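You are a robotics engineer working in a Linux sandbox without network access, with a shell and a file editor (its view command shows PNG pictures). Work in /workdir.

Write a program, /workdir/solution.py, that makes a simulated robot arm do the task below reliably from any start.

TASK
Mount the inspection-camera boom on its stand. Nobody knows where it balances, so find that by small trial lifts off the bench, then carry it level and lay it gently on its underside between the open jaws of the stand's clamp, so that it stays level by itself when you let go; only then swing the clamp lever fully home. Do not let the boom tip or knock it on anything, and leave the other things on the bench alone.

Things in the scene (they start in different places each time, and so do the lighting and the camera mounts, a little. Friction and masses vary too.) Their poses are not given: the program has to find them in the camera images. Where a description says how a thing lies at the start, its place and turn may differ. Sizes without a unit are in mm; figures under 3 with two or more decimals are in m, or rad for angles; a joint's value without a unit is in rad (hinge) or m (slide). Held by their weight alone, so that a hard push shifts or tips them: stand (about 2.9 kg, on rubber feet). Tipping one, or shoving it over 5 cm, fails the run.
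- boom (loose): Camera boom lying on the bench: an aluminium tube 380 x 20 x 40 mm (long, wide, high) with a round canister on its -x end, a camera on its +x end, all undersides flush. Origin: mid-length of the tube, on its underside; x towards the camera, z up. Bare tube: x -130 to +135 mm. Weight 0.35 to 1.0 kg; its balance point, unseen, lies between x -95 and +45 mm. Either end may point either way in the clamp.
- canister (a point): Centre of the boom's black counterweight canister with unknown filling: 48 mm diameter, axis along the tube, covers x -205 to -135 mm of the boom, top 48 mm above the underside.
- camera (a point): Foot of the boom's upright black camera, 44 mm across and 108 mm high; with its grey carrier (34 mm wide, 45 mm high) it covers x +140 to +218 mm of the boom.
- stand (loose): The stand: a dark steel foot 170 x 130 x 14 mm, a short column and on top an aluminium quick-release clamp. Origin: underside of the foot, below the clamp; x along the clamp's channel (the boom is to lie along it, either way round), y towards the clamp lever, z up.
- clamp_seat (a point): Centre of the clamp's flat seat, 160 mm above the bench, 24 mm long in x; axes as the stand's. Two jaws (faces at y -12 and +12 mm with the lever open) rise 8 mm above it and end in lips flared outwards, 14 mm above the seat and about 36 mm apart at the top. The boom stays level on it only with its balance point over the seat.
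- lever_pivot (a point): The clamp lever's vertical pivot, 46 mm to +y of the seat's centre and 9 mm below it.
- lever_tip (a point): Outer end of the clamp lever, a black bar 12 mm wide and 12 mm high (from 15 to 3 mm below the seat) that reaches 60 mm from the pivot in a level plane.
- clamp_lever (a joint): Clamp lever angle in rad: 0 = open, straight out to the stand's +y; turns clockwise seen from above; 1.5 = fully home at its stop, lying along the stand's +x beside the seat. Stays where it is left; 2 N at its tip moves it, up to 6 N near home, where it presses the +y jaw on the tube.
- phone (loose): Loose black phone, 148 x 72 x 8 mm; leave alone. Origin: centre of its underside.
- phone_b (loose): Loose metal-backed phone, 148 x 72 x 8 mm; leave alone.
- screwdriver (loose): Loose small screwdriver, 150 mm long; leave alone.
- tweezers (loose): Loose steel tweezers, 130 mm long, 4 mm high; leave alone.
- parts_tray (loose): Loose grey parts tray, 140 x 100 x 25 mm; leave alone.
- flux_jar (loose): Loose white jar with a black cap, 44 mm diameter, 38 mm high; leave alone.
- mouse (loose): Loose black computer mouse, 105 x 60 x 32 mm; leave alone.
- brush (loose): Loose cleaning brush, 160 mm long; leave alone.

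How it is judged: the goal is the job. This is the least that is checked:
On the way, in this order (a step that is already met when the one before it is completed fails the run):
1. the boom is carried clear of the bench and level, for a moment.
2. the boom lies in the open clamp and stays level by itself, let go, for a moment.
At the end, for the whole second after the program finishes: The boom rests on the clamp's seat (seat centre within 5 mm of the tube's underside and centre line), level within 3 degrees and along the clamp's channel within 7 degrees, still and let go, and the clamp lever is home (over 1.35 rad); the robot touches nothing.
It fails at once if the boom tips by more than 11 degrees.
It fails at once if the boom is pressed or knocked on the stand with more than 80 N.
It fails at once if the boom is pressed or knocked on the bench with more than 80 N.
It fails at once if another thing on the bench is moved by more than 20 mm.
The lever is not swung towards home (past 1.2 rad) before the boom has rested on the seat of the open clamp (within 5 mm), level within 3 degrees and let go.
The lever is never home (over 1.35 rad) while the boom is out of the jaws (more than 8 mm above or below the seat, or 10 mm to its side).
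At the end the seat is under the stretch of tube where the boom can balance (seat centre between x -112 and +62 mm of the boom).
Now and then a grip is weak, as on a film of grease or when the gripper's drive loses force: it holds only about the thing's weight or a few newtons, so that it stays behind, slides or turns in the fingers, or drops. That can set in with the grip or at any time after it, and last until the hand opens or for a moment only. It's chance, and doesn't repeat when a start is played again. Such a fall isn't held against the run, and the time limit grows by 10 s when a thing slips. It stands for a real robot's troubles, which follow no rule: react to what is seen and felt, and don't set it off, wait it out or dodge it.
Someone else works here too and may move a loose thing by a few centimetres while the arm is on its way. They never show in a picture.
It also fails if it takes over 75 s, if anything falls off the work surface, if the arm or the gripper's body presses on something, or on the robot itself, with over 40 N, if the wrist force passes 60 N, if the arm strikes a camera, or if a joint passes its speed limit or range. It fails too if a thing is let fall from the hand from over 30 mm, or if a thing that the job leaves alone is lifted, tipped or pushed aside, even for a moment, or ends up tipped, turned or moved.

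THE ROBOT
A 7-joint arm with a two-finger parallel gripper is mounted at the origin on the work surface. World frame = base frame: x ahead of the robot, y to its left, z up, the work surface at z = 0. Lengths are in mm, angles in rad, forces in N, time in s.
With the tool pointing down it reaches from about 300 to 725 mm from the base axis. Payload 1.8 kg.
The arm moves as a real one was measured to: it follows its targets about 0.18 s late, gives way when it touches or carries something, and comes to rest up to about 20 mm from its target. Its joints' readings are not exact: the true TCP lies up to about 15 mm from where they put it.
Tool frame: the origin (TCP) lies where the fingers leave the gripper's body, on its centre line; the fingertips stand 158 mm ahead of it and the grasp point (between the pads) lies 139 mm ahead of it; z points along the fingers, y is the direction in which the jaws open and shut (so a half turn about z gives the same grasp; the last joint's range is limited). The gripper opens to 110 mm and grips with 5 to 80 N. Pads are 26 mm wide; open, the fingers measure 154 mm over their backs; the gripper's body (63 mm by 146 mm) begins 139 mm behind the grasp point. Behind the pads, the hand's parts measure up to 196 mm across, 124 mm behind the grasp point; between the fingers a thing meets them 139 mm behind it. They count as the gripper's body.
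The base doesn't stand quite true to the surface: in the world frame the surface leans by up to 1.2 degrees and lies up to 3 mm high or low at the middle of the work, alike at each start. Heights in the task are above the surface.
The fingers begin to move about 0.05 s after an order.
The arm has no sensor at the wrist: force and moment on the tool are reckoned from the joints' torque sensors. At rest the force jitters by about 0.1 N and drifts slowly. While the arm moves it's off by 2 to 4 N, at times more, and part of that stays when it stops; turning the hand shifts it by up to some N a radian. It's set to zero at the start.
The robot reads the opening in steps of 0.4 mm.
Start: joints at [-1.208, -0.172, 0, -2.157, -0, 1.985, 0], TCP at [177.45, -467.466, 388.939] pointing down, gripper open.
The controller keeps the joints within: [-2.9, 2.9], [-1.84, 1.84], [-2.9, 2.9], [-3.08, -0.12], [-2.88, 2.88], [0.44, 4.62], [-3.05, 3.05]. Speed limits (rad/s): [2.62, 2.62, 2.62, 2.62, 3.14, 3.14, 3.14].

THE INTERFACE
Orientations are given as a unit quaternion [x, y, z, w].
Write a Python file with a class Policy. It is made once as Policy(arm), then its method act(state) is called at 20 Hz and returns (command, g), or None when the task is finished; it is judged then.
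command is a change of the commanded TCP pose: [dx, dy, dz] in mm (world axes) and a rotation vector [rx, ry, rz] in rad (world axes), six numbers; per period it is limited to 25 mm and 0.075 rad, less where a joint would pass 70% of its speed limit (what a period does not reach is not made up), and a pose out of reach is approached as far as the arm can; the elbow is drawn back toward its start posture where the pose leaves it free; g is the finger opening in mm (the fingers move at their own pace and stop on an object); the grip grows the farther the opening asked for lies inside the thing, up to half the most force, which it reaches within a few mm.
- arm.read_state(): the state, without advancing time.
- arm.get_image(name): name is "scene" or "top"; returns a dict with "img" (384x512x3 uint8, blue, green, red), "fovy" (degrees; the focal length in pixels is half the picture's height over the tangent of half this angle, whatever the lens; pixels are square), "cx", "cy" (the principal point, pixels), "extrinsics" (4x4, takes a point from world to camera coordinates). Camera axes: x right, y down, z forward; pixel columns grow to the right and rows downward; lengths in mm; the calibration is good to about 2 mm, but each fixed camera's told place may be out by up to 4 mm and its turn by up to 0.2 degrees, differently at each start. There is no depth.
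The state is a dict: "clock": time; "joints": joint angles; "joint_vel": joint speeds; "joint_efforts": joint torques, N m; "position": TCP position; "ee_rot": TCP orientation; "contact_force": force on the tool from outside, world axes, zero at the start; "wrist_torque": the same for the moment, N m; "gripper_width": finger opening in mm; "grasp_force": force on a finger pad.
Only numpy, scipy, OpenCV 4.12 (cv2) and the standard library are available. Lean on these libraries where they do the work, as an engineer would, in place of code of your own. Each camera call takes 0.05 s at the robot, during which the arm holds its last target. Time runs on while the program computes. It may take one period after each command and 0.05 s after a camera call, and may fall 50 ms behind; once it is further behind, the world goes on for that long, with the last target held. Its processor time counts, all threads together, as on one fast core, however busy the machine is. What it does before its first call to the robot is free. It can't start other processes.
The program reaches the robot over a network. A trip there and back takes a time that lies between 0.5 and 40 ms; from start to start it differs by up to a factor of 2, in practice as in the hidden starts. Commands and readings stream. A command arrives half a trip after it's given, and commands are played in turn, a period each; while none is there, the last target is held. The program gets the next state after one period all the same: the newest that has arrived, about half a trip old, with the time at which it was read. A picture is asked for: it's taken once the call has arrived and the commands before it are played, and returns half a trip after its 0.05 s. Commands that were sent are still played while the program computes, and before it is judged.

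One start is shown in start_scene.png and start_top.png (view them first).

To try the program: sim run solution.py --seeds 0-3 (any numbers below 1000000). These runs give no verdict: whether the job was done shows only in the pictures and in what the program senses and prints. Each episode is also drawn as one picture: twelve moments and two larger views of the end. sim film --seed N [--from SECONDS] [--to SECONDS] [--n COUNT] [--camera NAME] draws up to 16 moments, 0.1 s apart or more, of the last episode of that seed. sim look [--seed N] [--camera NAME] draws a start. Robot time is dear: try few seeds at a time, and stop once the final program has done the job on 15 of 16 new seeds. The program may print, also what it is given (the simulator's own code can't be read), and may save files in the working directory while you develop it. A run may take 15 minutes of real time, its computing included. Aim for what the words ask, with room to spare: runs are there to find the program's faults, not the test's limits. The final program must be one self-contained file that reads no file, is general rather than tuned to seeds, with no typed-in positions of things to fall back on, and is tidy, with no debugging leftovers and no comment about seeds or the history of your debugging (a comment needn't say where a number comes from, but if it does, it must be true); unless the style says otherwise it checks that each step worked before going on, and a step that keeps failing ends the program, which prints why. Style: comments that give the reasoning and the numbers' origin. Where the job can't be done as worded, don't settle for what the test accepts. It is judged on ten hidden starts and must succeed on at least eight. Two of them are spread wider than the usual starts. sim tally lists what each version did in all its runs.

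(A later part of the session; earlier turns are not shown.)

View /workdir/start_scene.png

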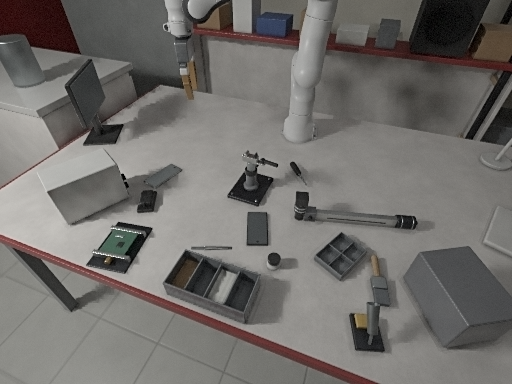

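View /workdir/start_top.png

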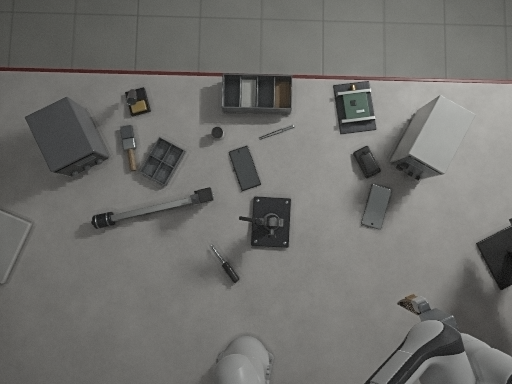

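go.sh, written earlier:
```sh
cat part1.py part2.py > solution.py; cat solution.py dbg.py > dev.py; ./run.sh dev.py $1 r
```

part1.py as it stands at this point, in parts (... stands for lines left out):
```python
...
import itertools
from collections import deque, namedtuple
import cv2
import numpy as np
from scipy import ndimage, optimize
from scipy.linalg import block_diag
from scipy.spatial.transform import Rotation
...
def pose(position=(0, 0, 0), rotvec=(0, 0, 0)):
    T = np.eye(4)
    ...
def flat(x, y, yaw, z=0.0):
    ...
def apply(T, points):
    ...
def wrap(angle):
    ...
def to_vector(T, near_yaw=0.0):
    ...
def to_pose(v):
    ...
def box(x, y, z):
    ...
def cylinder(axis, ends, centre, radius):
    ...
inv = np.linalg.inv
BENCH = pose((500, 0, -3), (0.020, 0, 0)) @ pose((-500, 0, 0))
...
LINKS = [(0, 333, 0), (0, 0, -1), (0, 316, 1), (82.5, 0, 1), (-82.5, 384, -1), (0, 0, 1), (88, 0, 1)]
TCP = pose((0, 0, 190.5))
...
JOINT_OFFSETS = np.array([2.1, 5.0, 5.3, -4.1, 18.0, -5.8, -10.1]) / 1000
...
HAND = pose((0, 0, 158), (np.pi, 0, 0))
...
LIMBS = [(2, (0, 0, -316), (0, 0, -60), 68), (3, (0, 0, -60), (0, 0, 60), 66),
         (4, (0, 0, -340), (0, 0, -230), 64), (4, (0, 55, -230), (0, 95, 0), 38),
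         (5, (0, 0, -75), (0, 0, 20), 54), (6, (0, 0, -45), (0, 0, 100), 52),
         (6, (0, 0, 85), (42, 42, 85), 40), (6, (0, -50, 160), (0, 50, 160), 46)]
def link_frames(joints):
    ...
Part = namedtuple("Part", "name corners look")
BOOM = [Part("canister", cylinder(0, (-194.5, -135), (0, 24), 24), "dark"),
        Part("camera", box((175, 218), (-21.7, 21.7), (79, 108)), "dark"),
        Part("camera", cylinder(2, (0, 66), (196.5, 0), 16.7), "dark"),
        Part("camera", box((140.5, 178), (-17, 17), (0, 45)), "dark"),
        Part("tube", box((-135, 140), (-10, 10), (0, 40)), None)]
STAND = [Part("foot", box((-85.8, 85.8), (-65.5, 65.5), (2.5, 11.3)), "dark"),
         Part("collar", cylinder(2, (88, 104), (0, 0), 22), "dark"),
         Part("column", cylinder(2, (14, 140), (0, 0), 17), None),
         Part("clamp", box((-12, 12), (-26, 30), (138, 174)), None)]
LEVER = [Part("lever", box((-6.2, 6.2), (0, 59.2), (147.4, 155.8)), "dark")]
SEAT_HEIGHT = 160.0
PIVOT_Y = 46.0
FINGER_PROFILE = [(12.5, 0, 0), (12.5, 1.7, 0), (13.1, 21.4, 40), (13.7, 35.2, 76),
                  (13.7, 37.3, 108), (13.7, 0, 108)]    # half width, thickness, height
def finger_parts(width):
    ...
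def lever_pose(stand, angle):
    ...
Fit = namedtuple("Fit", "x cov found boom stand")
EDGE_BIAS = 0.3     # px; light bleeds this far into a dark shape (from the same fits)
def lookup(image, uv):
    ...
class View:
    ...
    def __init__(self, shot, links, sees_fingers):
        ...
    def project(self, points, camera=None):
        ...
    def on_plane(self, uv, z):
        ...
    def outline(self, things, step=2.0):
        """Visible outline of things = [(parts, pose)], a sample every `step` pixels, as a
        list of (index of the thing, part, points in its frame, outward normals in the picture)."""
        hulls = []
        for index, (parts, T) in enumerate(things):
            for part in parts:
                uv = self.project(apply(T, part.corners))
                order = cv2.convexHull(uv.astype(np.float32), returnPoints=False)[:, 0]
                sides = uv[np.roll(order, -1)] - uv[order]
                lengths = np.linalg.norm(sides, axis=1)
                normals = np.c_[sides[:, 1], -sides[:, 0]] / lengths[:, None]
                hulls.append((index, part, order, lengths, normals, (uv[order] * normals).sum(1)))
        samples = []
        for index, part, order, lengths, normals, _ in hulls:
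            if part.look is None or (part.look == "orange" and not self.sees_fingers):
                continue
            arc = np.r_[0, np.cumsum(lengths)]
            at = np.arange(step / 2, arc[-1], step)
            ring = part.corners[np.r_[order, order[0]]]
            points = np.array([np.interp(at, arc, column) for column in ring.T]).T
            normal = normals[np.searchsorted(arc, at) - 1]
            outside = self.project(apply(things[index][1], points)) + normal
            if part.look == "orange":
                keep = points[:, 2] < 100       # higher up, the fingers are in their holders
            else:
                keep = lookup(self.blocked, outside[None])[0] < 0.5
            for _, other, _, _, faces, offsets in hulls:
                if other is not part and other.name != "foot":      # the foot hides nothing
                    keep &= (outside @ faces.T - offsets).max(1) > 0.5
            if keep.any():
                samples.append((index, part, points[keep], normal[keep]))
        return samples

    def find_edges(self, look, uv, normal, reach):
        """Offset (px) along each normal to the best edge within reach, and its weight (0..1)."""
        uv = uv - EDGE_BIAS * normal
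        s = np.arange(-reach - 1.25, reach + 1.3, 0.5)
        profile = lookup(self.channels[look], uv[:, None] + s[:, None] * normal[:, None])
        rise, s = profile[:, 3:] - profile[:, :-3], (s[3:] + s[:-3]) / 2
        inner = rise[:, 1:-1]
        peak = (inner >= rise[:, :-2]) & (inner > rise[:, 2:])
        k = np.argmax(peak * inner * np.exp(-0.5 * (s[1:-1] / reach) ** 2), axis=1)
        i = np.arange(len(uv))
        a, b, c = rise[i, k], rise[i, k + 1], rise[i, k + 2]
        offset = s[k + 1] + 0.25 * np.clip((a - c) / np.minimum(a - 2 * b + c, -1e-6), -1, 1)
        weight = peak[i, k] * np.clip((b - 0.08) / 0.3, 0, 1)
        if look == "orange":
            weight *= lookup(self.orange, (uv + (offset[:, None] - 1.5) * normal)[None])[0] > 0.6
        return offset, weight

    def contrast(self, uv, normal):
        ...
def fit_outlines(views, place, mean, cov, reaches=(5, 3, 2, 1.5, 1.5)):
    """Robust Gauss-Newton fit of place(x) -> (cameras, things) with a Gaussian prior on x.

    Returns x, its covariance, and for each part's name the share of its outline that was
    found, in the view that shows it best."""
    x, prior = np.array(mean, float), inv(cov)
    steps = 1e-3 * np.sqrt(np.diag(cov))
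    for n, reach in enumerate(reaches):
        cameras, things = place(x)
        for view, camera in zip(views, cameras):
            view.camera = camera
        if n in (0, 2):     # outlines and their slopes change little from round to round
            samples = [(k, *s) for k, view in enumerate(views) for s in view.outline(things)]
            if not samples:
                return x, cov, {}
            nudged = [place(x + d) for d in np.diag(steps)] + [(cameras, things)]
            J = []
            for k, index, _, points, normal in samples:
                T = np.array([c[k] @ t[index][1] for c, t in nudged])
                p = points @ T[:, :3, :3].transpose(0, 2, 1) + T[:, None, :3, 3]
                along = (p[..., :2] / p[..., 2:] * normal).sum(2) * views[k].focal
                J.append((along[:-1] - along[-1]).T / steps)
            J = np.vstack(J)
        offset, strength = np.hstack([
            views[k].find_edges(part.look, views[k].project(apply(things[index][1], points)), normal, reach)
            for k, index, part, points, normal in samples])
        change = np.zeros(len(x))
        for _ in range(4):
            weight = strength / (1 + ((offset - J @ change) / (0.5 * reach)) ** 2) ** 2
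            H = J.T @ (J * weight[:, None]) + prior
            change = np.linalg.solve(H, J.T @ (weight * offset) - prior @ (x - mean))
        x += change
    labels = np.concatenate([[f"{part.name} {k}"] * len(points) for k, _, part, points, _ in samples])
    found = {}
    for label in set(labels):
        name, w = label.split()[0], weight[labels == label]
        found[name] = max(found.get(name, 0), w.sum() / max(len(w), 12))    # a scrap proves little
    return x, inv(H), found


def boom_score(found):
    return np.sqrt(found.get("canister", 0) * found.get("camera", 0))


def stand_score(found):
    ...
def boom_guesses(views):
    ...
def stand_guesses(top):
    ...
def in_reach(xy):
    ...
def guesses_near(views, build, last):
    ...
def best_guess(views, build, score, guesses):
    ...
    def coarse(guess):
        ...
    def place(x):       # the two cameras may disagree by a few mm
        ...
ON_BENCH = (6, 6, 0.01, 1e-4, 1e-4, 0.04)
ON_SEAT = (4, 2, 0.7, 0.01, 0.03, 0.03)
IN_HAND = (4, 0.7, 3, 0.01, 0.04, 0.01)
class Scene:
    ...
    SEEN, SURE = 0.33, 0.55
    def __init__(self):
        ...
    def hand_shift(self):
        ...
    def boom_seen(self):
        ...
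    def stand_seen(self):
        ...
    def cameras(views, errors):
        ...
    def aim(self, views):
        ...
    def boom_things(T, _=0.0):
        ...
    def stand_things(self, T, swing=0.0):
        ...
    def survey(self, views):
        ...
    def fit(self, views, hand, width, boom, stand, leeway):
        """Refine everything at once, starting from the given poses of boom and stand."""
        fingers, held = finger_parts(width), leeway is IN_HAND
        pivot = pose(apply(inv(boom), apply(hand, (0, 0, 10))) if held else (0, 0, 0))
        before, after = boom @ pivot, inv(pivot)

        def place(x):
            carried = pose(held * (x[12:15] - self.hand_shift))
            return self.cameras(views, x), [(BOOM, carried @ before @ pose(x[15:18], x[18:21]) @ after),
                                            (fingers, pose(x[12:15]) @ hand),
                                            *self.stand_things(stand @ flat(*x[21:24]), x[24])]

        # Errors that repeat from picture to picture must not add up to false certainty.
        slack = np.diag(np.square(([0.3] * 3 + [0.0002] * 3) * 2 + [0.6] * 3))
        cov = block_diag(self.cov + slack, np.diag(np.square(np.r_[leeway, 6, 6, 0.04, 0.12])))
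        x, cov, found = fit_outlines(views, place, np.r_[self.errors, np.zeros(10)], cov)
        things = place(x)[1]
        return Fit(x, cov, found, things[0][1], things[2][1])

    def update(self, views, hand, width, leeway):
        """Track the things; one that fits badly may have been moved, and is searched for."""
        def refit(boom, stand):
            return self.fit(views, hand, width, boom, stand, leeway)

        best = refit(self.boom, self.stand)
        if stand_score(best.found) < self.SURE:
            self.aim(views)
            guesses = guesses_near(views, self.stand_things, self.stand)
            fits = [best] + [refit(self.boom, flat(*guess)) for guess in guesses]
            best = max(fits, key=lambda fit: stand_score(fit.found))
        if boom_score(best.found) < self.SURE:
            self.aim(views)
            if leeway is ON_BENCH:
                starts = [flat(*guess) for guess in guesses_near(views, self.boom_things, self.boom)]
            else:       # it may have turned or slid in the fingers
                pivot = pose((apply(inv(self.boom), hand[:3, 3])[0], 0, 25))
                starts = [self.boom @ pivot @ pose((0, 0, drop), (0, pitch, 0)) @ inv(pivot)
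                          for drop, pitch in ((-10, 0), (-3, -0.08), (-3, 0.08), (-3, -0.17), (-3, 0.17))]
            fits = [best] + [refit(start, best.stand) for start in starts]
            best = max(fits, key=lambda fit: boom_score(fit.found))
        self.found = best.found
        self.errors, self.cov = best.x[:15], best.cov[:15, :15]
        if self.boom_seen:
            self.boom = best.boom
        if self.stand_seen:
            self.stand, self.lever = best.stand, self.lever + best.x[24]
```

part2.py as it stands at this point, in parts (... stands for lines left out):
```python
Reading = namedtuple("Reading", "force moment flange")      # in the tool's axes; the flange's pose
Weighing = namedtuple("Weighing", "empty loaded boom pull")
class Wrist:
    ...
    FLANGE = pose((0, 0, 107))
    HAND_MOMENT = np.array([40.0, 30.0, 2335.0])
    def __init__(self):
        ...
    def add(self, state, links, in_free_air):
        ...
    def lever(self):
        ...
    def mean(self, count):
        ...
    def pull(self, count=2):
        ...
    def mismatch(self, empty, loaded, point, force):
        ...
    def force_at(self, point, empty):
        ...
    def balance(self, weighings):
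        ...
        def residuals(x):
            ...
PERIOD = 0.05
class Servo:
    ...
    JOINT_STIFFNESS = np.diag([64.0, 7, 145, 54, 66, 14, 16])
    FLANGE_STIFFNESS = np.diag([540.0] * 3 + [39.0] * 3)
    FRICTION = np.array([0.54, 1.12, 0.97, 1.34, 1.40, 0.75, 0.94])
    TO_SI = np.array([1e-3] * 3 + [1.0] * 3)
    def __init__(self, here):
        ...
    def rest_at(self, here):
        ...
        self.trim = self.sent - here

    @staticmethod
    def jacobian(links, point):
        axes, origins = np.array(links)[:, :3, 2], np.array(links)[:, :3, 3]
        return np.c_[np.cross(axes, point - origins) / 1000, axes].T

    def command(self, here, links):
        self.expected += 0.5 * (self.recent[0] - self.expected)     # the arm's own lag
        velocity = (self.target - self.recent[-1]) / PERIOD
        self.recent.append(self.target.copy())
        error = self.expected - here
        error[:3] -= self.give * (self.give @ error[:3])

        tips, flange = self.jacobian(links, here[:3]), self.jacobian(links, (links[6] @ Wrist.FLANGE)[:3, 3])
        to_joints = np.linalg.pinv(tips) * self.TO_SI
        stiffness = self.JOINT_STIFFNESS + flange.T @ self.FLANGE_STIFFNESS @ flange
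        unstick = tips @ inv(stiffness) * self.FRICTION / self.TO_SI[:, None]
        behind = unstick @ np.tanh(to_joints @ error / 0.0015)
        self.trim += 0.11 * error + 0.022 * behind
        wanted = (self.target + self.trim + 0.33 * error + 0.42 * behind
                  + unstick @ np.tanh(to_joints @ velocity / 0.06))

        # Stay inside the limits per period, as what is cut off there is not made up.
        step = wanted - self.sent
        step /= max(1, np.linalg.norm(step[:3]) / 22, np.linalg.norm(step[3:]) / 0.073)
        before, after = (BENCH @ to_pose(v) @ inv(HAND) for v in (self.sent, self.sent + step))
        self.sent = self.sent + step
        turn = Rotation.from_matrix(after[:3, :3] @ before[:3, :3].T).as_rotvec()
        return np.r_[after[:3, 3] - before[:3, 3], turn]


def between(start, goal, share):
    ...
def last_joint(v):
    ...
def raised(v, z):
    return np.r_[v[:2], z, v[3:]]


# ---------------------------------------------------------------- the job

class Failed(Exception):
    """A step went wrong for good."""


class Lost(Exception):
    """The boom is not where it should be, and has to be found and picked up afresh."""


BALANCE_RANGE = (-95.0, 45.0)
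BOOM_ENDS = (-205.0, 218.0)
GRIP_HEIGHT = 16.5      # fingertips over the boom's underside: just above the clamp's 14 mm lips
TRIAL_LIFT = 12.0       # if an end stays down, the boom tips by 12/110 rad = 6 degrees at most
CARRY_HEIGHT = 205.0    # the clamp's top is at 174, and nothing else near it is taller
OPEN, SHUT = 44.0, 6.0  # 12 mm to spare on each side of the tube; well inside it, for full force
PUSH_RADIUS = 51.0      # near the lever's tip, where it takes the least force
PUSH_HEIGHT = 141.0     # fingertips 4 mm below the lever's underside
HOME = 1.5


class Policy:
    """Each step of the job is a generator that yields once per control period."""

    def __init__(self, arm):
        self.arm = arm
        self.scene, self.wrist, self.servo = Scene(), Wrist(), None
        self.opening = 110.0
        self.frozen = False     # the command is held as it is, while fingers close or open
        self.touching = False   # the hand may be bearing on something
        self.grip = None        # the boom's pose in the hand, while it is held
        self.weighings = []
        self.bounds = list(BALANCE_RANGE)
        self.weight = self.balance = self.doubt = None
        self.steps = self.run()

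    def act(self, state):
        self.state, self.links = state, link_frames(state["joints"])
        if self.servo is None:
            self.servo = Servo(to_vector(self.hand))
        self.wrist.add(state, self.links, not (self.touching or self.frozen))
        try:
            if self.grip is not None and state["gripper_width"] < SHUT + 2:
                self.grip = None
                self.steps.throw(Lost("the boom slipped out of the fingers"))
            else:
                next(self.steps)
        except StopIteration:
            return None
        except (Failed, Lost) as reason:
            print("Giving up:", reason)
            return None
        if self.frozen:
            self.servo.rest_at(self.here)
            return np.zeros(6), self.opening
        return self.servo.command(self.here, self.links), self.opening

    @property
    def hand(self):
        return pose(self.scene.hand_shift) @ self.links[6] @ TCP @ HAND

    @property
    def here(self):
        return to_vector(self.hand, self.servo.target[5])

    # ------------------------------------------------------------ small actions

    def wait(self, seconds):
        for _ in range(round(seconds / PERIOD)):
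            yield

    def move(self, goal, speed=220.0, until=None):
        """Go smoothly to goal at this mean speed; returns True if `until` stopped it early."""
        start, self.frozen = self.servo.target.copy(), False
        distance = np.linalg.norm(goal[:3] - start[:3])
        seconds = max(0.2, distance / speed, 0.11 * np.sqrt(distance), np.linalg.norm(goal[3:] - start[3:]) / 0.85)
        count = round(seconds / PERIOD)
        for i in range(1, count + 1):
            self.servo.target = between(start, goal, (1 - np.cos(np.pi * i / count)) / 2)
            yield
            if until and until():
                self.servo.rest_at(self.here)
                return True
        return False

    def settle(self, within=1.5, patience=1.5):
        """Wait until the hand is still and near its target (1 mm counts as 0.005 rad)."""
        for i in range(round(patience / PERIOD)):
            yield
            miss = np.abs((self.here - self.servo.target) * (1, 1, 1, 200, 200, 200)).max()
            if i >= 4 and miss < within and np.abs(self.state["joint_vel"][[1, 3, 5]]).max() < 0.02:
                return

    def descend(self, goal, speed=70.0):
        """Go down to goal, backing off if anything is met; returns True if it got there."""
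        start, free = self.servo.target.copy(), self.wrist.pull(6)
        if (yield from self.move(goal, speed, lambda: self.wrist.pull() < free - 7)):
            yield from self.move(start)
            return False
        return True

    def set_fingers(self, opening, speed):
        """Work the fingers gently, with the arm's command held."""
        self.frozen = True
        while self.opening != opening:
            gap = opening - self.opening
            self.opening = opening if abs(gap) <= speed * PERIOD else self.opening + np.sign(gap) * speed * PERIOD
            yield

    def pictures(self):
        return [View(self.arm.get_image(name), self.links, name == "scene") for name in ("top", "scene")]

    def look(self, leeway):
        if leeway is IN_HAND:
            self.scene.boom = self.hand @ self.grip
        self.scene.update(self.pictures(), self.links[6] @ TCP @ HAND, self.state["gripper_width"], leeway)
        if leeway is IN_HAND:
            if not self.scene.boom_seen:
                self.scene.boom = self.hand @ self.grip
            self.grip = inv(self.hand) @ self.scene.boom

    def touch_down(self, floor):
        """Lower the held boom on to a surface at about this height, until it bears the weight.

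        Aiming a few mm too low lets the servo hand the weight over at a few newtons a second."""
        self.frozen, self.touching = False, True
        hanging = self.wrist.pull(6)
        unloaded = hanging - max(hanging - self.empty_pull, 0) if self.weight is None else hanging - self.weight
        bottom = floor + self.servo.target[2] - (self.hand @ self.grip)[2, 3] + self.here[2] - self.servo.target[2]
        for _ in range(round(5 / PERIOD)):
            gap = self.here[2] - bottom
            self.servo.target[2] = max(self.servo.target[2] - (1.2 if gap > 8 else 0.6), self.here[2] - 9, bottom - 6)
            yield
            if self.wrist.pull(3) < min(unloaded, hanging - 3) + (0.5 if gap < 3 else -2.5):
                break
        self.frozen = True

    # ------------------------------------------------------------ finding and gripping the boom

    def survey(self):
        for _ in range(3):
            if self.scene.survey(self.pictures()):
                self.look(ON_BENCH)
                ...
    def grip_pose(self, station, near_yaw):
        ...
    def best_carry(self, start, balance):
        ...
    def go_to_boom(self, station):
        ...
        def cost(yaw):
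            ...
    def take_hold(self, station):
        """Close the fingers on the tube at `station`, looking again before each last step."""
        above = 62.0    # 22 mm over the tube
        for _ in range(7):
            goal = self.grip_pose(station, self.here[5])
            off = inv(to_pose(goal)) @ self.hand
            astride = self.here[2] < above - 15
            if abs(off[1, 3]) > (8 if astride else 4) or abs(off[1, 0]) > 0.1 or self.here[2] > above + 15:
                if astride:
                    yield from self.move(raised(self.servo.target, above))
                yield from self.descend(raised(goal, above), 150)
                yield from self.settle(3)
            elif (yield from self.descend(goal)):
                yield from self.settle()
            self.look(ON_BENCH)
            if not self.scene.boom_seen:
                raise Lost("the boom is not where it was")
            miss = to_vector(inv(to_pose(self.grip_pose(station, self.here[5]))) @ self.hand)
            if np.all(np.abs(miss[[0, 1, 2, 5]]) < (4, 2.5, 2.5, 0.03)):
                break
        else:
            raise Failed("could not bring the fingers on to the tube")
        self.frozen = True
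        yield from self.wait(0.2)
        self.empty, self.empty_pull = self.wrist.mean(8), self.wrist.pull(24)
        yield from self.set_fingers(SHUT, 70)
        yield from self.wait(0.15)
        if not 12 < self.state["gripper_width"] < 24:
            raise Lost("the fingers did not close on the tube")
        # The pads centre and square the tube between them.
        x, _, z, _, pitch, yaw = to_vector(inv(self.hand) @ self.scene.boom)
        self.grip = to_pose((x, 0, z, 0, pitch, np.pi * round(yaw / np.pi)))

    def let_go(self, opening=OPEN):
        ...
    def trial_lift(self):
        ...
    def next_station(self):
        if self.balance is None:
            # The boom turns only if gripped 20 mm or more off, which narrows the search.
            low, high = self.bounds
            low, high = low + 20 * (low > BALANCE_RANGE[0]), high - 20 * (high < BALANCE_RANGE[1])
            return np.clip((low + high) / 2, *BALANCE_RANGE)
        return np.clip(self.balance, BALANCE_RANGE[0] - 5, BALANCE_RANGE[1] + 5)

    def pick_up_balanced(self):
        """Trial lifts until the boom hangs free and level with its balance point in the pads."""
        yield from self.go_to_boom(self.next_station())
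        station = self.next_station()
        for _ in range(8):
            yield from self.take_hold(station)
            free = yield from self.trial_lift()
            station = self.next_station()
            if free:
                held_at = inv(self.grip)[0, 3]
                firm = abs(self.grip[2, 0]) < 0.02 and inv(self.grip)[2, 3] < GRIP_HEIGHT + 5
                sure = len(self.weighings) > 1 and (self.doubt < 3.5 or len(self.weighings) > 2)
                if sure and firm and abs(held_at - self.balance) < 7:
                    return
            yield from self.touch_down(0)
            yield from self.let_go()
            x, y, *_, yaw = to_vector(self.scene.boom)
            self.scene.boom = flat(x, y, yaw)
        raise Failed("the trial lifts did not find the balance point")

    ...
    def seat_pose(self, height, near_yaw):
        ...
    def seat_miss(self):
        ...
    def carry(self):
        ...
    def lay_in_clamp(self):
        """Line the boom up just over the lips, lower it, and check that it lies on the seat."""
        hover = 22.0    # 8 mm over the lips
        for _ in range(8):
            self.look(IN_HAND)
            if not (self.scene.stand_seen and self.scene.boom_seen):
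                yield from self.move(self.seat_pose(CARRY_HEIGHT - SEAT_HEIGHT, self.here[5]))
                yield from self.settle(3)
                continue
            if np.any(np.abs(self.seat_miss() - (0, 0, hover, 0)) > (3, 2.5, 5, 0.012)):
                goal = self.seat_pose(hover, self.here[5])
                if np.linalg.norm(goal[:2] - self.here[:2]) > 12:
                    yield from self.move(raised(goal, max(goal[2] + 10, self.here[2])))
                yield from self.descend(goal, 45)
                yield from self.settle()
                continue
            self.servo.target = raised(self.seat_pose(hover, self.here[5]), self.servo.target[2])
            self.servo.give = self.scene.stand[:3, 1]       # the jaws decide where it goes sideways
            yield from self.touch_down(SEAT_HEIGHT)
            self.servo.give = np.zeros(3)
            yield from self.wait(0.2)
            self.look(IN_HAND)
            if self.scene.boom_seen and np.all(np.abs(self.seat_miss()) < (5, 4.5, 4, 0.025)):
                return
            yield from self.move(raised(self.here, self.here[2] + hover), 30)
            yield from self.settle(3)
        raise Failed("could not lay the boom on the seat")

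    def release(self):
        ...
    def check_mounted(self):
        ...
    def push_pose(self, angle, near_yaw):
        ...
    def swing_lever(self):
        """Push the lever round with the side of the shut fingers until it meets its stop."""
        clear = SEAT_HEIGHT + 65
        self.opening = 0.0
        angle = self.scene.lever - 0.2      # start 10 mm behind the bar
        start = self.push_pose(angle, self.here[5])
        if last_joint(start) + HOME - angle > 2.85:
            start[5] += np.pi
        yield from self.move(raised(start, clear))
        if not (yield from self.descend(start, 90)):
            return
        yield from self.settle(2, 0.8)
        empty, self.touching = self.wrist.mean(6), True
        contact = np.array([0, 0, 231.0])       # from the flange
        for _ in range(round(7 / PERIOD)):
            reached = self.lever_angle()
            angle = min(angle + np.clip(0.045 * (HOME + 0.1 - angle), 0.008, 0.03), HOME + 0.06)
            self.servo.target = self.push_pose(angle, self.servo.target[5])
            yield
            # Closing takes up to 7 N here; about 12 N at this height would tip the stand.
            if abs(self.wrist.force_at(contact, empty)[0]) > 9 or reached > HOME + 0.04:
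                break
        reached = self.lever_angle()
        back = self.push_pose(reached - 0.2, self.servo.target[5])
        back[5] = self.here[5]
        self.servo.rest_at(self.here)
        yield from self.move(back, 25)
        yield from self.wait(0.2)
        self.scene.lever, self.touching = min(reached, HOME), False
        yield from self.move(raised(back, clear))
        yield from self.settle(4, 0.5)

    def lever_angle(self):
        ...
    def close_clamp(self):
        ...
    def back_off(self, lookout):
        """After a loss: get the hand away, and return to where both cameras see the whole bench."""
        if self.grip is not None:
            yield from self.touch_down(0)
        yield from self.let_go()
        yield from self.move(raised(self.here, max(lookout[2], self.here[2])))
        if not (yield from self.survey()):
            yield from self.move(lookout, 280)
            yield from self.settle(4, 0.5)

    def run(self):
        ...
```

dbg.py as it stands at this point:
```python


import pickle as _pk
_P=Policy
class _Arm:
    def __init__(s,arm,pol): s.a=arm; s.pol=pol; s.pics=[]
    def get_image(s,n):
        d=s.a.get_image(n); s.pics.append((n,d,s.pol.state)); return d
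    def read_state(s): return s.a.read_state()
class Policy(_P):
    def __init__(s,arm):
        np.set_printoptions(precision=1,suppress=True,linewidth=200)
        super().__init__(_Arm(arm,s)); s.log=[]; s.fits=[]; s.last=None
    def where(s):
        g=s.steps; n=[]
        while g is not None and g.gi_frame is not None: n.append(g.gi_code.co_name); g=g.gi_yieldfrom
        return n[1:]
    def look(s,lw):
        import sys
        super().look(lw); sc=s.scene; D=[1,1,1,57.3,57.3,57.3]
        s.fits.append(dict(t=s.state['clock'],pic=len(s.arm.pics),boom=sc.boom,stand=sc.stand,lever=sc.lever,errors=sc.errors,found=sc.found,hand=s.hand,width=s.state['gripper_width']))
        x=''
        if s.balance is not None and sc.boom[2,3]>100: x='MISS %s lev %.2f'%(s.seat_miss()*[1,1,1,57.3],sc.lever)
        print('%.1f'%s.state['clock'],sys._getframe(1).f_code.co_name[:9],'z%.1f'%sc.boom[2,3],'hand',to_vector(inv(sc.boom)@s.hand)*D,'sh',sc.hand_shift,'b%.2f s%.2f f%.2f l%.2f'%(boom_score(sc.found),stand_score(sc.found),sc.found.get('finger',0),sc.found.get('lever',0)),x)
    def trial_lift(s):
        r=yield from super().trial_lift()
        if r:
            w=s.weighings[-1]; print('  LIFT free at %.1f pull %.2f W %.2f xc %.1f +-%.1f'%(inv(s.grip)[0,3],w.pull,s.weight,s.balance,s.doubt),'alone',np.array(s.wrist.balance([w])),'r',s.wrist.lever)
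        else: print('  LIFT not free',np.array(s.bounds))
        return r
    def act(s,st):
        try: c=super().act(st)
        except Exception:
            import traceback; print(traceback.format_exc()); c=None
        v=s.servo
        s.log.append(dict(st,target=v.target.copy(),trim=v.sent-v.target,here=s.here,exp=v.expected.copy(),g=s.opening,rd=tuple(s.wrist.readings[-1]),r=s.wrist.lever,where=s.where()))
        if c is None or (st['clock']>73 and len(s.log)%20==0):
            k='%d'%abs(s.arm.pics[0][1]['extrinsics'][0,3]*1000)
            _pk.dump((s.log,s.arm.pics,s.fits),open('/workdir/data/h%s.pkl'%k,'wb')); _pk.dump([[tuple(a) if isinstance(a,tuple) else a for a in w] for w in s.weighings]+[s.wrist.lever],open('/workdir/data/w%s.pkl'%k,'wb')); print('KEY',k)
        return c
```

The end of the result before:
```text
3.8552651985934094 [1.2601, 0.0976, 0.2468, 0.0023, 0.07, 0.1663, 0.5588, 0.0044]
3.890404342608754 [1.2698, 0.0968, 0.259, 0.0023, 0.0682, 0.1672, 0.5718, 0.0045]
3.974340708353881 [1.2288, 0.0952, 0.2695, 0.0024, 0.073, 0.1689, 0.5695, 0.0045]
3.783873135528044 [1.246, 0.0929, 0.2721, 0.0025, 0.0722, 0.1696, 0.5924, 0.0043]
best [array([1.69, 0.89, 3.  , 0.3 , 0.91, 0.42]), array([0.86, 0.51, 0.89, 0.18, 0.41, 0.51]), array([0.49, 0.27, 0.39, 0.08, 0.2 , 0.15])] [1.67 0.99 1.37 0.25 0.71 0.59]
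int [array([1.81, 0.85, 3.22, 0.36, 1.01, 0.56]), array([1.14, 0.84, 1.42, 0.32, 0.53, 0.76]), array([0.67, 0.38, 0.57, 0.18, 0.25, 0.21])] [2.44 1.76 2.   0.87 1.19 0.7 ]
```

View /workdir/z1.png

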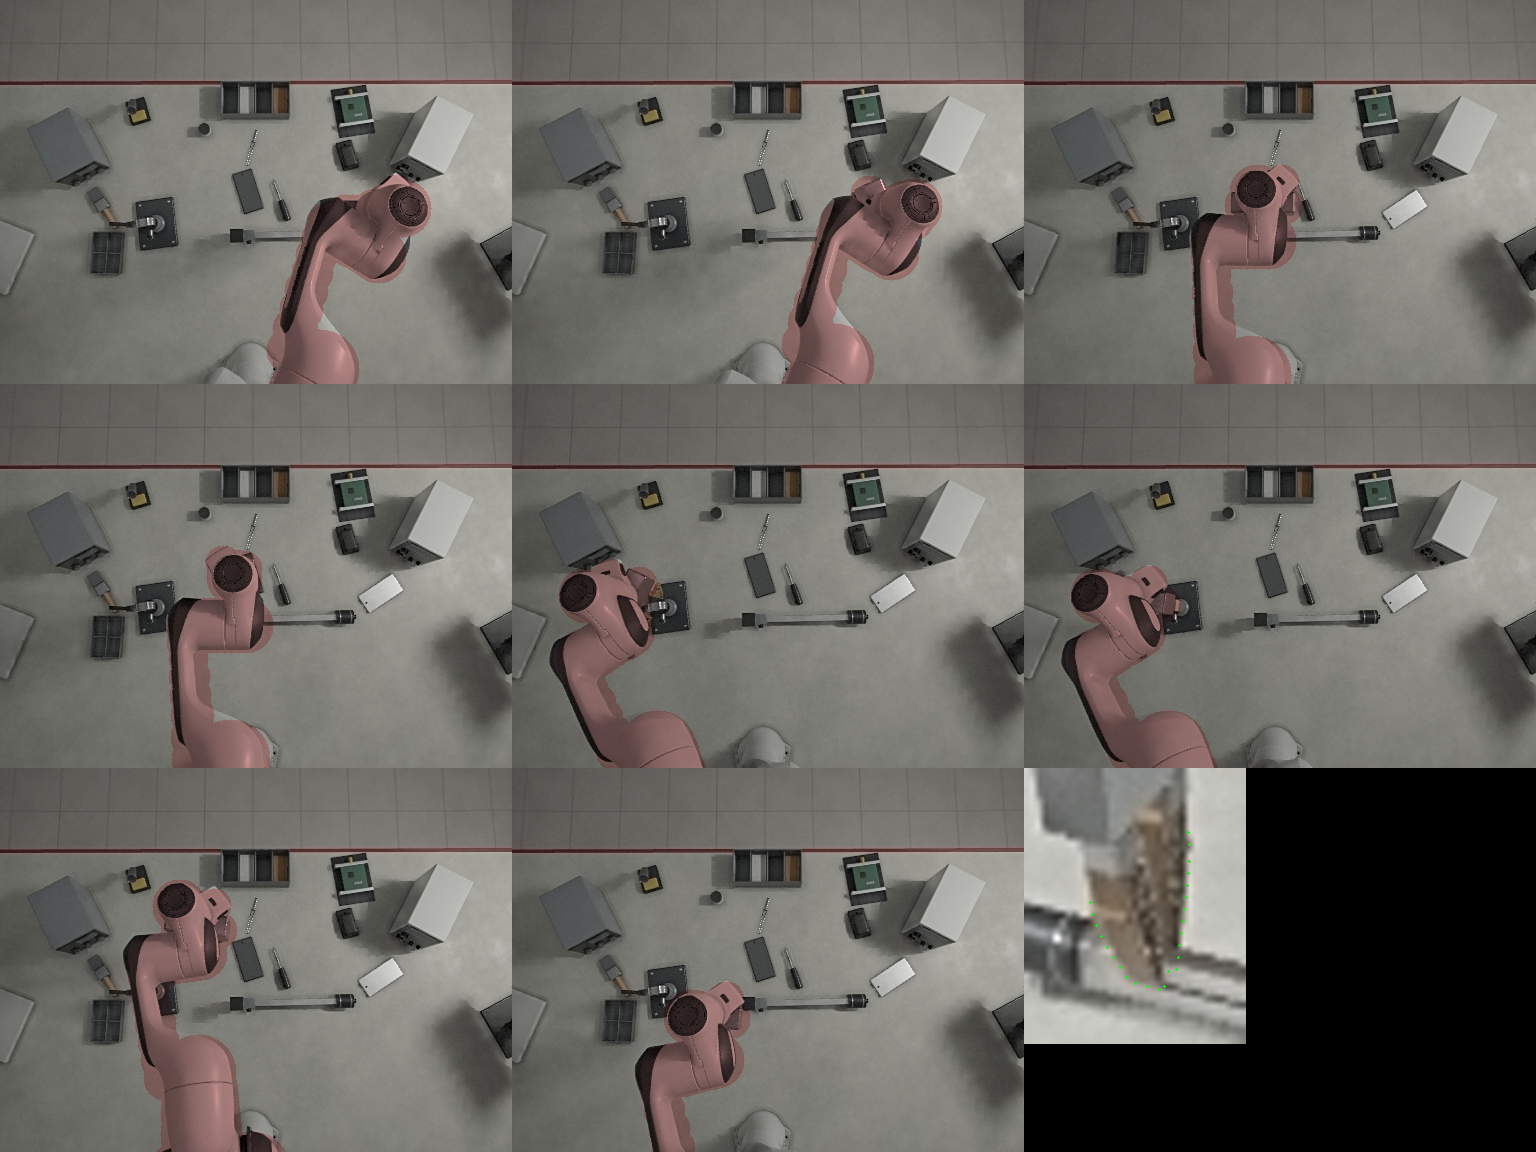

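```bash
cd /workdir; cat > ed.py <<'E'
def edit(fn,pairs):
    s=open(fn).read()
    for a,b in pairs:
        if isinstance(a,tuple):
            i=s.index(a[0]);j=s.index(a[1],i);s=s[:i]+b+s[j:]
        else:
            assert s.count(a)==1,(s.count(a),a);s=s.replace(a,b)
    open(fn,'w').write(s)
E
python3 - <<'E'
from ed import edit
edit('part1.py',[
('''            weight *= lookup(self.orange, (uv + (offset[:, None] - 1.5) * normal)[None])[0] > 0.6
''','''            inside, outside = lookup(self.orange, np.array([uv + (offset[:, None] + d) * normal for d in (-2, 4)]))
            weight *= inside - outside > 0.25
'''),
('''                if other is not part and other.name != "foot":      # the foot hides nothing
''','''                # The foot hides nothing, and the fingers' colour tells where they are hidden.
                if other is not part and other.name != "foot" and (part.look == "dark" or other.look == "orange"):
'''),
('''    found, in the view that shows it best."""''','''    found, in the view that shows it best (left out if no view shows enough of it)."""'''),
('''        found[name] = max(found.get(name, 0), w.sum() / max(len(w), 12))    # a scrap proves little
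''','''        if len(w) >= 8:
            found[name] = max(found.get(name, 0), w.mean())
'''),
('''    return np.sqrt(found.get("canister", 0) * found.get("camera", 0))
''','''    """Both ends must fit, unless one is hidden."""
    ends = [found[name] for name in ("canister", "camera") if name in found]
    return np.sqrt(ends[0] * ends[-1]) if ends else 0.0
'''),
('''        pivot = pose(apply(inv(boom), apply(hand, (0, 0, 10))) if held else (0, 0, 0))
''','''        support = apply(hand, (0, 0, 10)) if held else apply(stand, (0, 0, SEAT_HEIGHT))
        pivot = pose((0, 0, 0) if leeway is ON_BENCH else apply(inv(boom), support))
'''),
('''        if boom_score(best.found) < self.SURE:''','''        if boom_score(best.found) < self.SURE and leeway is not ON_SEAT:'''),
])
edit('part2.py',[
('''    def command(self, here, links):''','''    def command(self, here, links, joint_speeds):'''),
(('''        behind = unstick @''','''        # Stay inside'''),'''        stuck = 1 / (1 + (joint_speeds / 0.005) ** 2)
        behind = unstick @ (stuck * np.tanh(to_joints @ error / 0.0024))
        self.trim += 0.15 * error + 0.07 * behind
        wanted = (self.target + self.trim + 0.5 * error + 0.27 * behind
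                  + 1.2 * unstick @ np.tanh(to_joints @ velocity / 0.09))

'''),
("self.servo.command(self.here, self.links)",'self.servo.command(self.here, self.links, state["joint_vel"])'),
(('''        hanging = self.wrist.pull(6)
        unloaded''','''    # ------------------------------------------------------------ finding and gr'''),'''        hanging = self.wrist.pull(12)
        load = max(2.0, hanging - self.empty_pull) if floor == 0 else self.weight
        heights = deque(maxlen=4)
        for _ in range(round(5 / PERIOD)):
            heights.append(self.here[2])
            gap = heights[-1] - inv(self.grip)[2, 3] - floor
            step = 1.0 if gap > 12 else 0.5
            self.servo.target[2] = max(self.servo.target[2] - step, heights[-1] - 5 * step - 1.5)
            yield
            borne = hanging - max(reading.force[2] for reading in self.wrist.readings[-2:])
            if heights[0] - heights[-1] < 0.5 and borne > (load - 1 if gap < 3 else load + 2):
                break
        self.frozen = True

'''),
('''        return np.clip(self.balance, BALANCE_RANGE[0] - 5, BALANCE_RANGE[1] + 5)
''','''        station = self.balance
        if self.doubt > 2.8 and len(self.weighings) < 3:
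            # The doubt comes from the weight, which the change of moment between two places
            # gives best: weigh once more, as far off as the pads will hold.
            last = apply(inv(self.weighings[-1].boom), self.weighings[-1].loaded.flange[:3, 3])[0]
            station += np.copysign(min(180 / self.weight, 50), self.balance - last)
        return np.clip(station, -108, 95)       # the pads stay on bare tube
'''),
("sure = len(self.weighings) > 1 and (self.doubt < 3.5 or len(self.weighings) > 2)","sure = len(self.weighings) > (1 if self.doubt < 2.8 else 2)"),
('''            angle = min(angle + np.clip(0.045 * (HOME + 0.1 - angle), 0.008, 0.03), HOME + 0.06)
''','''            angle = min(angle + np.clip(0.06 * (HOME - angle), 0.006, 0.03), reached + 0.2)
            if reached > HOME - 0.1:
                angle = min(angle, reached + 0.05)      # so that the force builds up slowly
'''),
('''            if abs(self.wrist.force_at(contact, empty)[0]) > 9 or reached > HOME + 0.04:''','''            force = abs(self.wrist.force_at(contact, empty)[0])
            if force > (8 if reached > HOME - 0.04 else 10) or reached > HOME + 0.12:'''),
('''        yield from self.wait(0.2)
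        self.scene.lever,''','''        yield from self.settle(4, 1.0)
        self.scene.lever,'''),
('''        if self.grip is not None:
            yield from self.touch_down(0)
''',''),
])
edit('dbg.py',[("    def act(s,st):","""    def lever_angle(s):
        a=super().lever_angle(); s.la=a; return a
    def swing_lever(s):
        s.la=0; yield from super().swing_lever(); print('  LEVER reached %.3f'%s.la)
    def act(s,st):""")])
E
./go.sh 0,2-4 || ./go.sh 2-4
```

```text
seed 0: ran (43.89 s, 0.28 s of it while the program computed)
  peaks (forces smoothed over 0.04 s; joint_speed as a share of its limit): {'wrist_N': 8.32, 'joint_speed': 0.26}
  printed:
    0.0 survey z-0.0 hand [-293.4  254.2  232.9   -0.3   -0.5 -159.6] sh [-0.3  0.9 -0.5] b0.76 s0.79 f0.67 l0.68 
    2.9 go_to_boo z-0.0 hand [ -26.6    0.8  221.4    0.2   -0.  -179.9] sh [-0.1 -0.1 -0.5] b0.75 s0.79 f0.79 l0.72 
    4.6 take_hold z-0.0 hand [ -24.     1.6   60.4    0.4   -0.3 -180. ] sh [ 0.1  0.1 -0.7] b0.78 s0.77 f0.76 l0.74 
    6.4 take_hold z-0.0 hand [-26.2  -1.4  17.2  -0.1   0.1 179.9] sh [ 0.1  0.3 -0.9] b0.78 s0.78 f0.71 l0.73 
    9.0 trial_lif z12.2 hand [ -26.7    0.1   17.     0.     3.5 -179.9] sh [ 0.8  0.6 -0.7] b0.78 s0.78 f0.67 l0.72 
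      LIFT not free [-95.  -26.7]
    13.2 take_hold z-0.0 hand [ -68.2    1.7   16.     0.    -0.1 -180. ] sh [ 0.8  0.6 -0.9] b0.75 s0.77 f0.68 l0.73 
    15.8 trial_lif z11.7 hand [ -67.9    0.    17.1   -0.    -0.1 -180. ] sh [ 0.8  0.6 -1. ] b0.73 s0.79 f0.67 l0.73 
      LIFT free at -67.9 pull 7.44 W 7.38 xc -82.0 +-1.3 alone [  7.4 -82.    1.3] r [ 10.8 -45.3 168.3]
    19.3 take_hold z-0.0 hand [-82.1  -0.1  15.7  -0.3   0.1 179.9] sh [ 0.7  0.9 -1.1] b0.69 s0.78 f0.69 l0.74 
    21.9 trial_lif z11.0 hand [ -81.1    0.    15.8   -0.    -0.5 -180. ] sh [ 0.8  0.8 -1. ] b0.72 s0.77 f0.61 l0.71 
      LIFT free at -81.1 pull 6.79 W 7.19 xc -82.4 +-0.9 alone [  7.  -82.5   1.3] r [ 10.6 -45.5 168.4]
    27.1 lay_in_cl z204.4 hand [ -81.2   -0.    16.    -0.    -0.7 -179.9] sh [ 0.5 -0.  -1.3] b0.69 s0.77 f0.59 l0.74 MISS [ 0.7 -4.  44.6 -0.2] lev 0.19
    28.6 lay_in_cl z182.7 hand [ -81.5   -0.    15.7    0.    -0.6 -179.9] sh [ 0.5 -0.1 -1.5] b0.61 s0.69 f0.62 l0.70 MISS [ 1.2 -0.7 22.5  0.1] lev 0.19
    31.1 lay_in_cl z160.2 hand [ -81.5    0.    15.2    0.    -0.7 -179.9] sh [ 0.5  0.2 -1.4] b0.56 s0.67 f0.52 l0.63 MISS [ 2.1 -1.9  0.8 -0.4] lev 0.19
    33.6 check_mou z160.7 hand [-83.8  -3.3  66.9  -0.4   0.4 179.9] sh [ 0.4  0.1 -1.3] b0.56 s0.67 f0.76 l0.63 MISS [ 2.3 -2.   0.8 -0.1] lev 0.20
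      LEVER reached 1.517
    42.5 check_mou z160.4 hand [-125.5  -80.    65.    -0.1    0.    91.1] sh [ 0.3  0.3 -1. ] b0.53 s0.69 f0.75 l0.71 MISS [ 2.4 -2.2  0.8 -0.3] lev 1.51
seed 2: ran (37.28 s, 0.28 s of it while the program computed)
  peaks (forces smoothed over 0.04 s; joint_speed as a share of its limit): {'wrist_N': 8.09, 'joint_speed': 0.35}; upsets: ['boom was moved 19 mm at 3.7 s']
  printed:
    0.0 survey z-0.0 hand [-416.7 -149.9  232.5    0.2   -0.5  -98.8] sh [ 0.   0.6 -0.8] b0.71 s0.79 f0.65 l0.77 
    3.0 go_to_boo z-0.0 hand [-23.3  -0.1 220.5   0.1  -0.    0.2] sh [ 0.4  0.6 -1.1] b0.73 s0.78 f0.63 l0.74 
    4.8 take_hold z-0.0 hand [-36.   16.6  61.6   0.4   0.3   0.3] sh [-0.1  1.1 -0.7] b0.74 s0.77 f0.62 l0.73 
    5.6 take_hold z-0.0 hand [-25.5  -0.3  62.1  -0.2  -0.2  -0.3] sh [ 0.1  1.1 -0.7] b0.77 s0.77 f0.54 l0.73 
    7.3 take_hold z-0.0 hand [-24.9   0.6  16.4   0.    0.1  -0.1] sh [-0.   1.2 -0.5] b0.75 s0.80 f0.56 l0.78 
    10.0 trial_lif z11.8 hand [-25.9   0.1  17.2   0.1   2.2  -0. ] sh [-0.1  1.  -0.6] b0.61 s0.81 f0.48 l0.77 
      LIFT free at -25.9 pull 5.89 W 6.23 xc -58.9 +-1.5 alone [  6.2 -58.9   1.5] r [ -4.2  74.4 -35.8]
    13.3 take_hold z-0.0 hand [-59.4   0.8  17.6  -0.2  -0.1  -0.3] sh [-0.2  1.1 -0.5] b0.81 s0.81 f0.54 l0.77 
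    15.9 trial_lif z11.2 hand [-58.4   0.1  18.    0.1   0.    0. ] sh [-0.3  0.8 -0.7] b0.84 s0.81 f0.49 l0.78 
      LIFT free at -58.4 pull 5.59 W 6.29 xc -60.5 +-1.0 alone [  6.5 -62.3   1.3] r [ -4.1  74.2 -35.9]
    19.9 lay_in_cl z204.2 hand [-58.5   0.1  17.5   0.2   0.1   0.1] sh [-0.4  0.1 -1.1] b0.60 s0.79 f0.35 l0.71 MISS [ 0.9 -0.4 44.3 -0. ] lev 0.13
    21.4 lay_in_cl z181.4 hand [-57.8   0.1  17.7   0.3  -0.1   0.1] sh [-0.4  0.6 -1.3] b0.67 s0.67 f0.39 l0.70 MISS [-2.3  0.6 21.5 -0.1] lev 0.13
    23.7 lay_in_cl z159.8 hand [-57.5   0.1  17.5   0.5  -0.5   0.1] sh [-0.6  1.1 -1.3] b0.65 s0.69 f0.36 l0.77 MISS [-1.5  0.9  0.1 -0.3] lev 0.14
    26.1 check_mou z159.7 hand [-54.2   4.1  68.4   1.2  -1.2   0.1] sh [-0.6  1.3 -1.3] b0.71 s0.70 f0.61 l0.76 MISS [-1.2  1.1 -0.  -0.3] lev 0.14
      LEVER reached 1.515
    35.9 check_mou z159.6 hand [-14.9  80.3  67.    0.6  -0.4 -89.3] sh [-0.7  1.9 -0.9] b0.70 s0.69 f0.65 l0.75 MISS [-1.3 -2.8 -0.1 -0.3] lev 1.53
seed 3: ran (44.57 s, 0.44 s of it while the program computed)
  peaks (forces smoothed over 0.04 s; joint_speed as a share of its limit): {'wrist_N': 7.08, 'joint_speed': 0.6}; upsets: ['boom was moved 25 mm at 2.5 s']
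  printed:
    0.0 survey z-0.0 hand [-641.1   37.7  233.5   -0.1   -0.6 -134.2] sh [ 0.  -0.2  0.1] b0.75 s0.76 f0.58 l0.69 
    3.5 go_to_boo z-0.0 hand [ -40.9  -19.8  221.7    0.1   -0.3 -179.9] sh [ 0.4 -2.  -0.5] b0.75 s0.76 f0.66 l0.68 
    5.3 take_hold z0.0 hand [ -26.4    1.6   60.8    0.6    0.1 -179.9] sh [ 0.6 -1.8 -0.6] b0.76 s0.76 f0.70 l0.68 
    7.2 take_hold z0.0 hand [-25.1  -1.3  16.8  -0.2   0.1 180. ] sh [ 0.5 -1.6 -0.5] b0.78 s0.77 f0.60 l0.70 
    9.8 trial_lif z11.6 hand [ -25.5    0.2   18.1   -0.1    0.3 -180. ] sh [ 1.3 -1.5  0.1] b0.76 s0.77 f0.60 l0.70 
      LIFT free at -25.5 pull 7.67 W 7.39 xc -31.1 +-2.5 alone [  7.4 -31.1   2.5] r [39.   5.9 65.1]
    13.6 take_hold z0.0 hand [ -30.6    1.2   16.6   -0.1   -0.1 -179.7] sh [ 1.2 -1.5  0.1] b0.79 s0.76 f0.66 l0.69 
    16.2 trial_lif z11.2 hand [ -30.8    0.1   17.4   -0.     0.1 -180. ] sh [ 1.3 -1.5  0.3] b0.75 s0.77 f0.64 l0.71 
      LIFT free at -30.8 pull 4.71 W 6.05 xc -23.7 +-2.6 alone [  4.8 -11.8   5.8] r [38.6  5.7 64.8]
    19.8 take_hold z-0.0 hand [-24.3   1.5  16.2  -0.1  -0.1 179.9] sh [ 1.2 -1.3  0.4] b0.78 s0.76 f0.59 l0.70 
    22.3 trial_lif z12.2 hand [-24.1   0.1  17.   -0.1   0.2 180. ] sh [ 1.4 -1.4  0.6] b0.74 s0.77 f0.57 l0.71 
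      LIFT free at -24.1 pull 5.62 W 5.87 xc -22.4 +-2.1 alone [  5.5 -19.8   3.9] r [38.6  5.8 64.7]
    26.3 lay_in_cl z203.3 hand [-25.    0.   18.3  -0.1   0.3 179.9] sh [ 0.9 -1.5  0.5] b0.72 s0.76 f0.59 l0.64 MISS [-2.2  1.3 43.3 -0. ] lev 0.03
    28.0 lay_in_cl z182.1 hand [-25.   -0.   17.6  -0.1   0.1 179.9] sh [ 1.  -1.7  0.7] b0.75 s0.76 f0.60 l0.65 MISS [ 1.3  1.4 22.2 -0.2] lev 0.03
    30.2 lay_in_cl z160.0 hand [-24.8  -0.   17.5  -0.2   0.2 180. ] sh [ 1.1 -1.9  0.8] b0.73 s0.76 f0.53 l0.65 MISS [ 2.9  1.4  0.1 -0.2] lev 0.03
    32.6 check_mou z160.0 hand [ -30.4    0.4   67.2   -0.     1.4 -180. ] sh [ 0.9 -1.6  0.8] b0.73 s0.78 f0.79 l0.74 MISS [ 3.   1.4  0.1 -0.2] lev 0.03
      LEVER reached 1.517
    43.0 check_mou z160.1 hand [-65.6 -78.6  64.2  -0.1   0.1  90.4] sh [ 0.9 -1.1  0.7] b0.70 s0.53 f0.66 l0.00 MISS [ 3.1 -1.4  0.3 -0.4] lev 1.49
seed 4: ran (59.39 s, 0.38 s of it while the program computed)
  peaks (forces smoothed over 0.04 s; joint_speed as a share of its limit): {'wrist_N': 7.82, 'joint_speed': 0.2}
  printed:
    0.0 survey z0.0 hand [688.9  38.9 234.    0.    0.6  55.7] sh [-0.6  0.5  0.6] b0.72 s0.76 f0.70 l0.72 
    3.7 go_to_boo z0.0 hand [-22.3  -0.2 220.3  -0.3  -0.2 179.9] sh [-1.4 -1.1  0.3] b0.72 s0.76 f0.68 l0.73 
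    5.5 take_hold z-0.0 hand [-22.7  -2.3  60.1  -0.4  -0.5 179.8] sh [-1.4 -0.2  0.3] b0.74 s0.76 f0.45 l0.73 
    7.4 take_hold z-0.0 hand [-25.6   0.9  16.3   0.1  -0.  180. ] sh [-1.6  0.2  0.3] b0.73 s0.77 f0.56 l0.73 
    10.1 trial_lif z13.1 hand [-26.   -0.1  17.4   0.1   2.9 180. ] sh [-1.2  0.2  0.7] b0.75 s0.77 f0.60 l0.73 
      LIFT not free [-95. -26.]
    14.4 take_hold z-0.0 hand [ -69.6   -0.9   15.4    0.     0.1 -180. ] sh [-1.4  0.4  0.8] b0.74 s0.77 f0.58 l0.73 
    16.9 trial_lif z11.2 hand [-69.3   0.   16.6   0.1  -0.7 179.9] sh [-1.4  0.5  0.9] b0.76 s0.76 f0.55 l0.73 
      LIFT free at -69.3 pull 7.45 W -0.00 xc 832887.1 +-727335798.0 alone [-4.0e-04  8.3e+05  7.3e+08] r [-46.1  31.1 152.1]
    22.6 take_hold z0.0 hand [ 94.9  -1.   16.1  -0.   -0.  179.9] sh [-1.5  0.3  0.8] b0.75 s0.77 f0.55 l0.73 
    25.3 trial_lif z8.1 hand [  96.3   -0.1   17.     0.1    2.1 -179.9] sh [-1.1  0.2  1. ] b0.76 s0.77 f0.48 l0.74 
      LIFT not free [-95. -26.]
    28.9 take_hold z0.0 hand [ 95.8  -2.   16.    0.    0.2 179.7] sh [-1.3  0.4  1.1] b0.77 s0.76 f0.54 l0.73 
    31.4 trial_lif z7.9 hand [  96.1   -0.1   16.7    0.1    1.9 -180. ] sh [-1.   0.3  1.3] b0.79 s0.77 f0.50 l0.74 
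      LIFT not free [-95. -26.]
    35.0 take_hold z0.0 hand [ 96.3  -1.4  16.1   0.1   0.2 180. ] sh [-1.3  0.4  1.5] b0.77 s0.77 f0.54 l0.73 
    37.6 trial_lif z7.8 hand [ 96.5  -0.1  16.8   0.1   2.1 180. ] sh [-1.1  0.4  1.6] b0.78 s0.77 f0.49 l0.74 
      LIFT not free [-95. -26.]
    41.1 take_hold z0.0 hand [ 96.   -2.   16.1   0.    0.1 179.9] sh [-1.3  0.4  1.7] b0.77 s0.77 f0.50 l0.74 
    43.7 trial_lif z7.8 hand [ 95.4  -0.1  16.7   0.1   2.2 180. ] sh [-1.1  0.5  1.8] b0.79 s0.76 f0.44 l0.73 
      LIFT not free [-95. -26.]
    47.1 take_hold z0.0 hand [ 96.6  -1.4  16.3   0.1   0.1 180. ] sh [-1.3  0.5  2. ] b0.80 s0.77 f0.57 l0.73 
    49.8 trial_lif z7.8 hand [ 96.7  -0.1  16.6   0.1   2.2 180. ] sh [-1.1  0.5  2.1] b0.80 s0.76 f0.52 l0.73 
      LIFT not free [-95. -26.]
    53.1 take_hold z-0.0 hand [ 96.6  -1.9  15.8   0.1   0.1 179.9] sh [-1.3  0.4  2.3] b0.79 s0.76 f0.50 l0.73 
    55.7 trial_lif z8.0 hand [ 96.4  -0.1  16.4   0.    2.3 180. ] sh [-1.1  0.4  2.3] b0.81 s0.76 f0.53 l0.73 
      LIFT not free [-95. -26.]
    Giving up: the trial lifts did not find the balance point
seed 0 drawn, picture: /workdir/pics/film_35_0.png
seed 2 drawn, picture: /workdir/pics/film_35_2.png
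seed 3 drawn, picture: /workdir/pics/film_35_3.png
seed 4 drawn, picture: /workdir/pics/film_35_4.png
4 run
```

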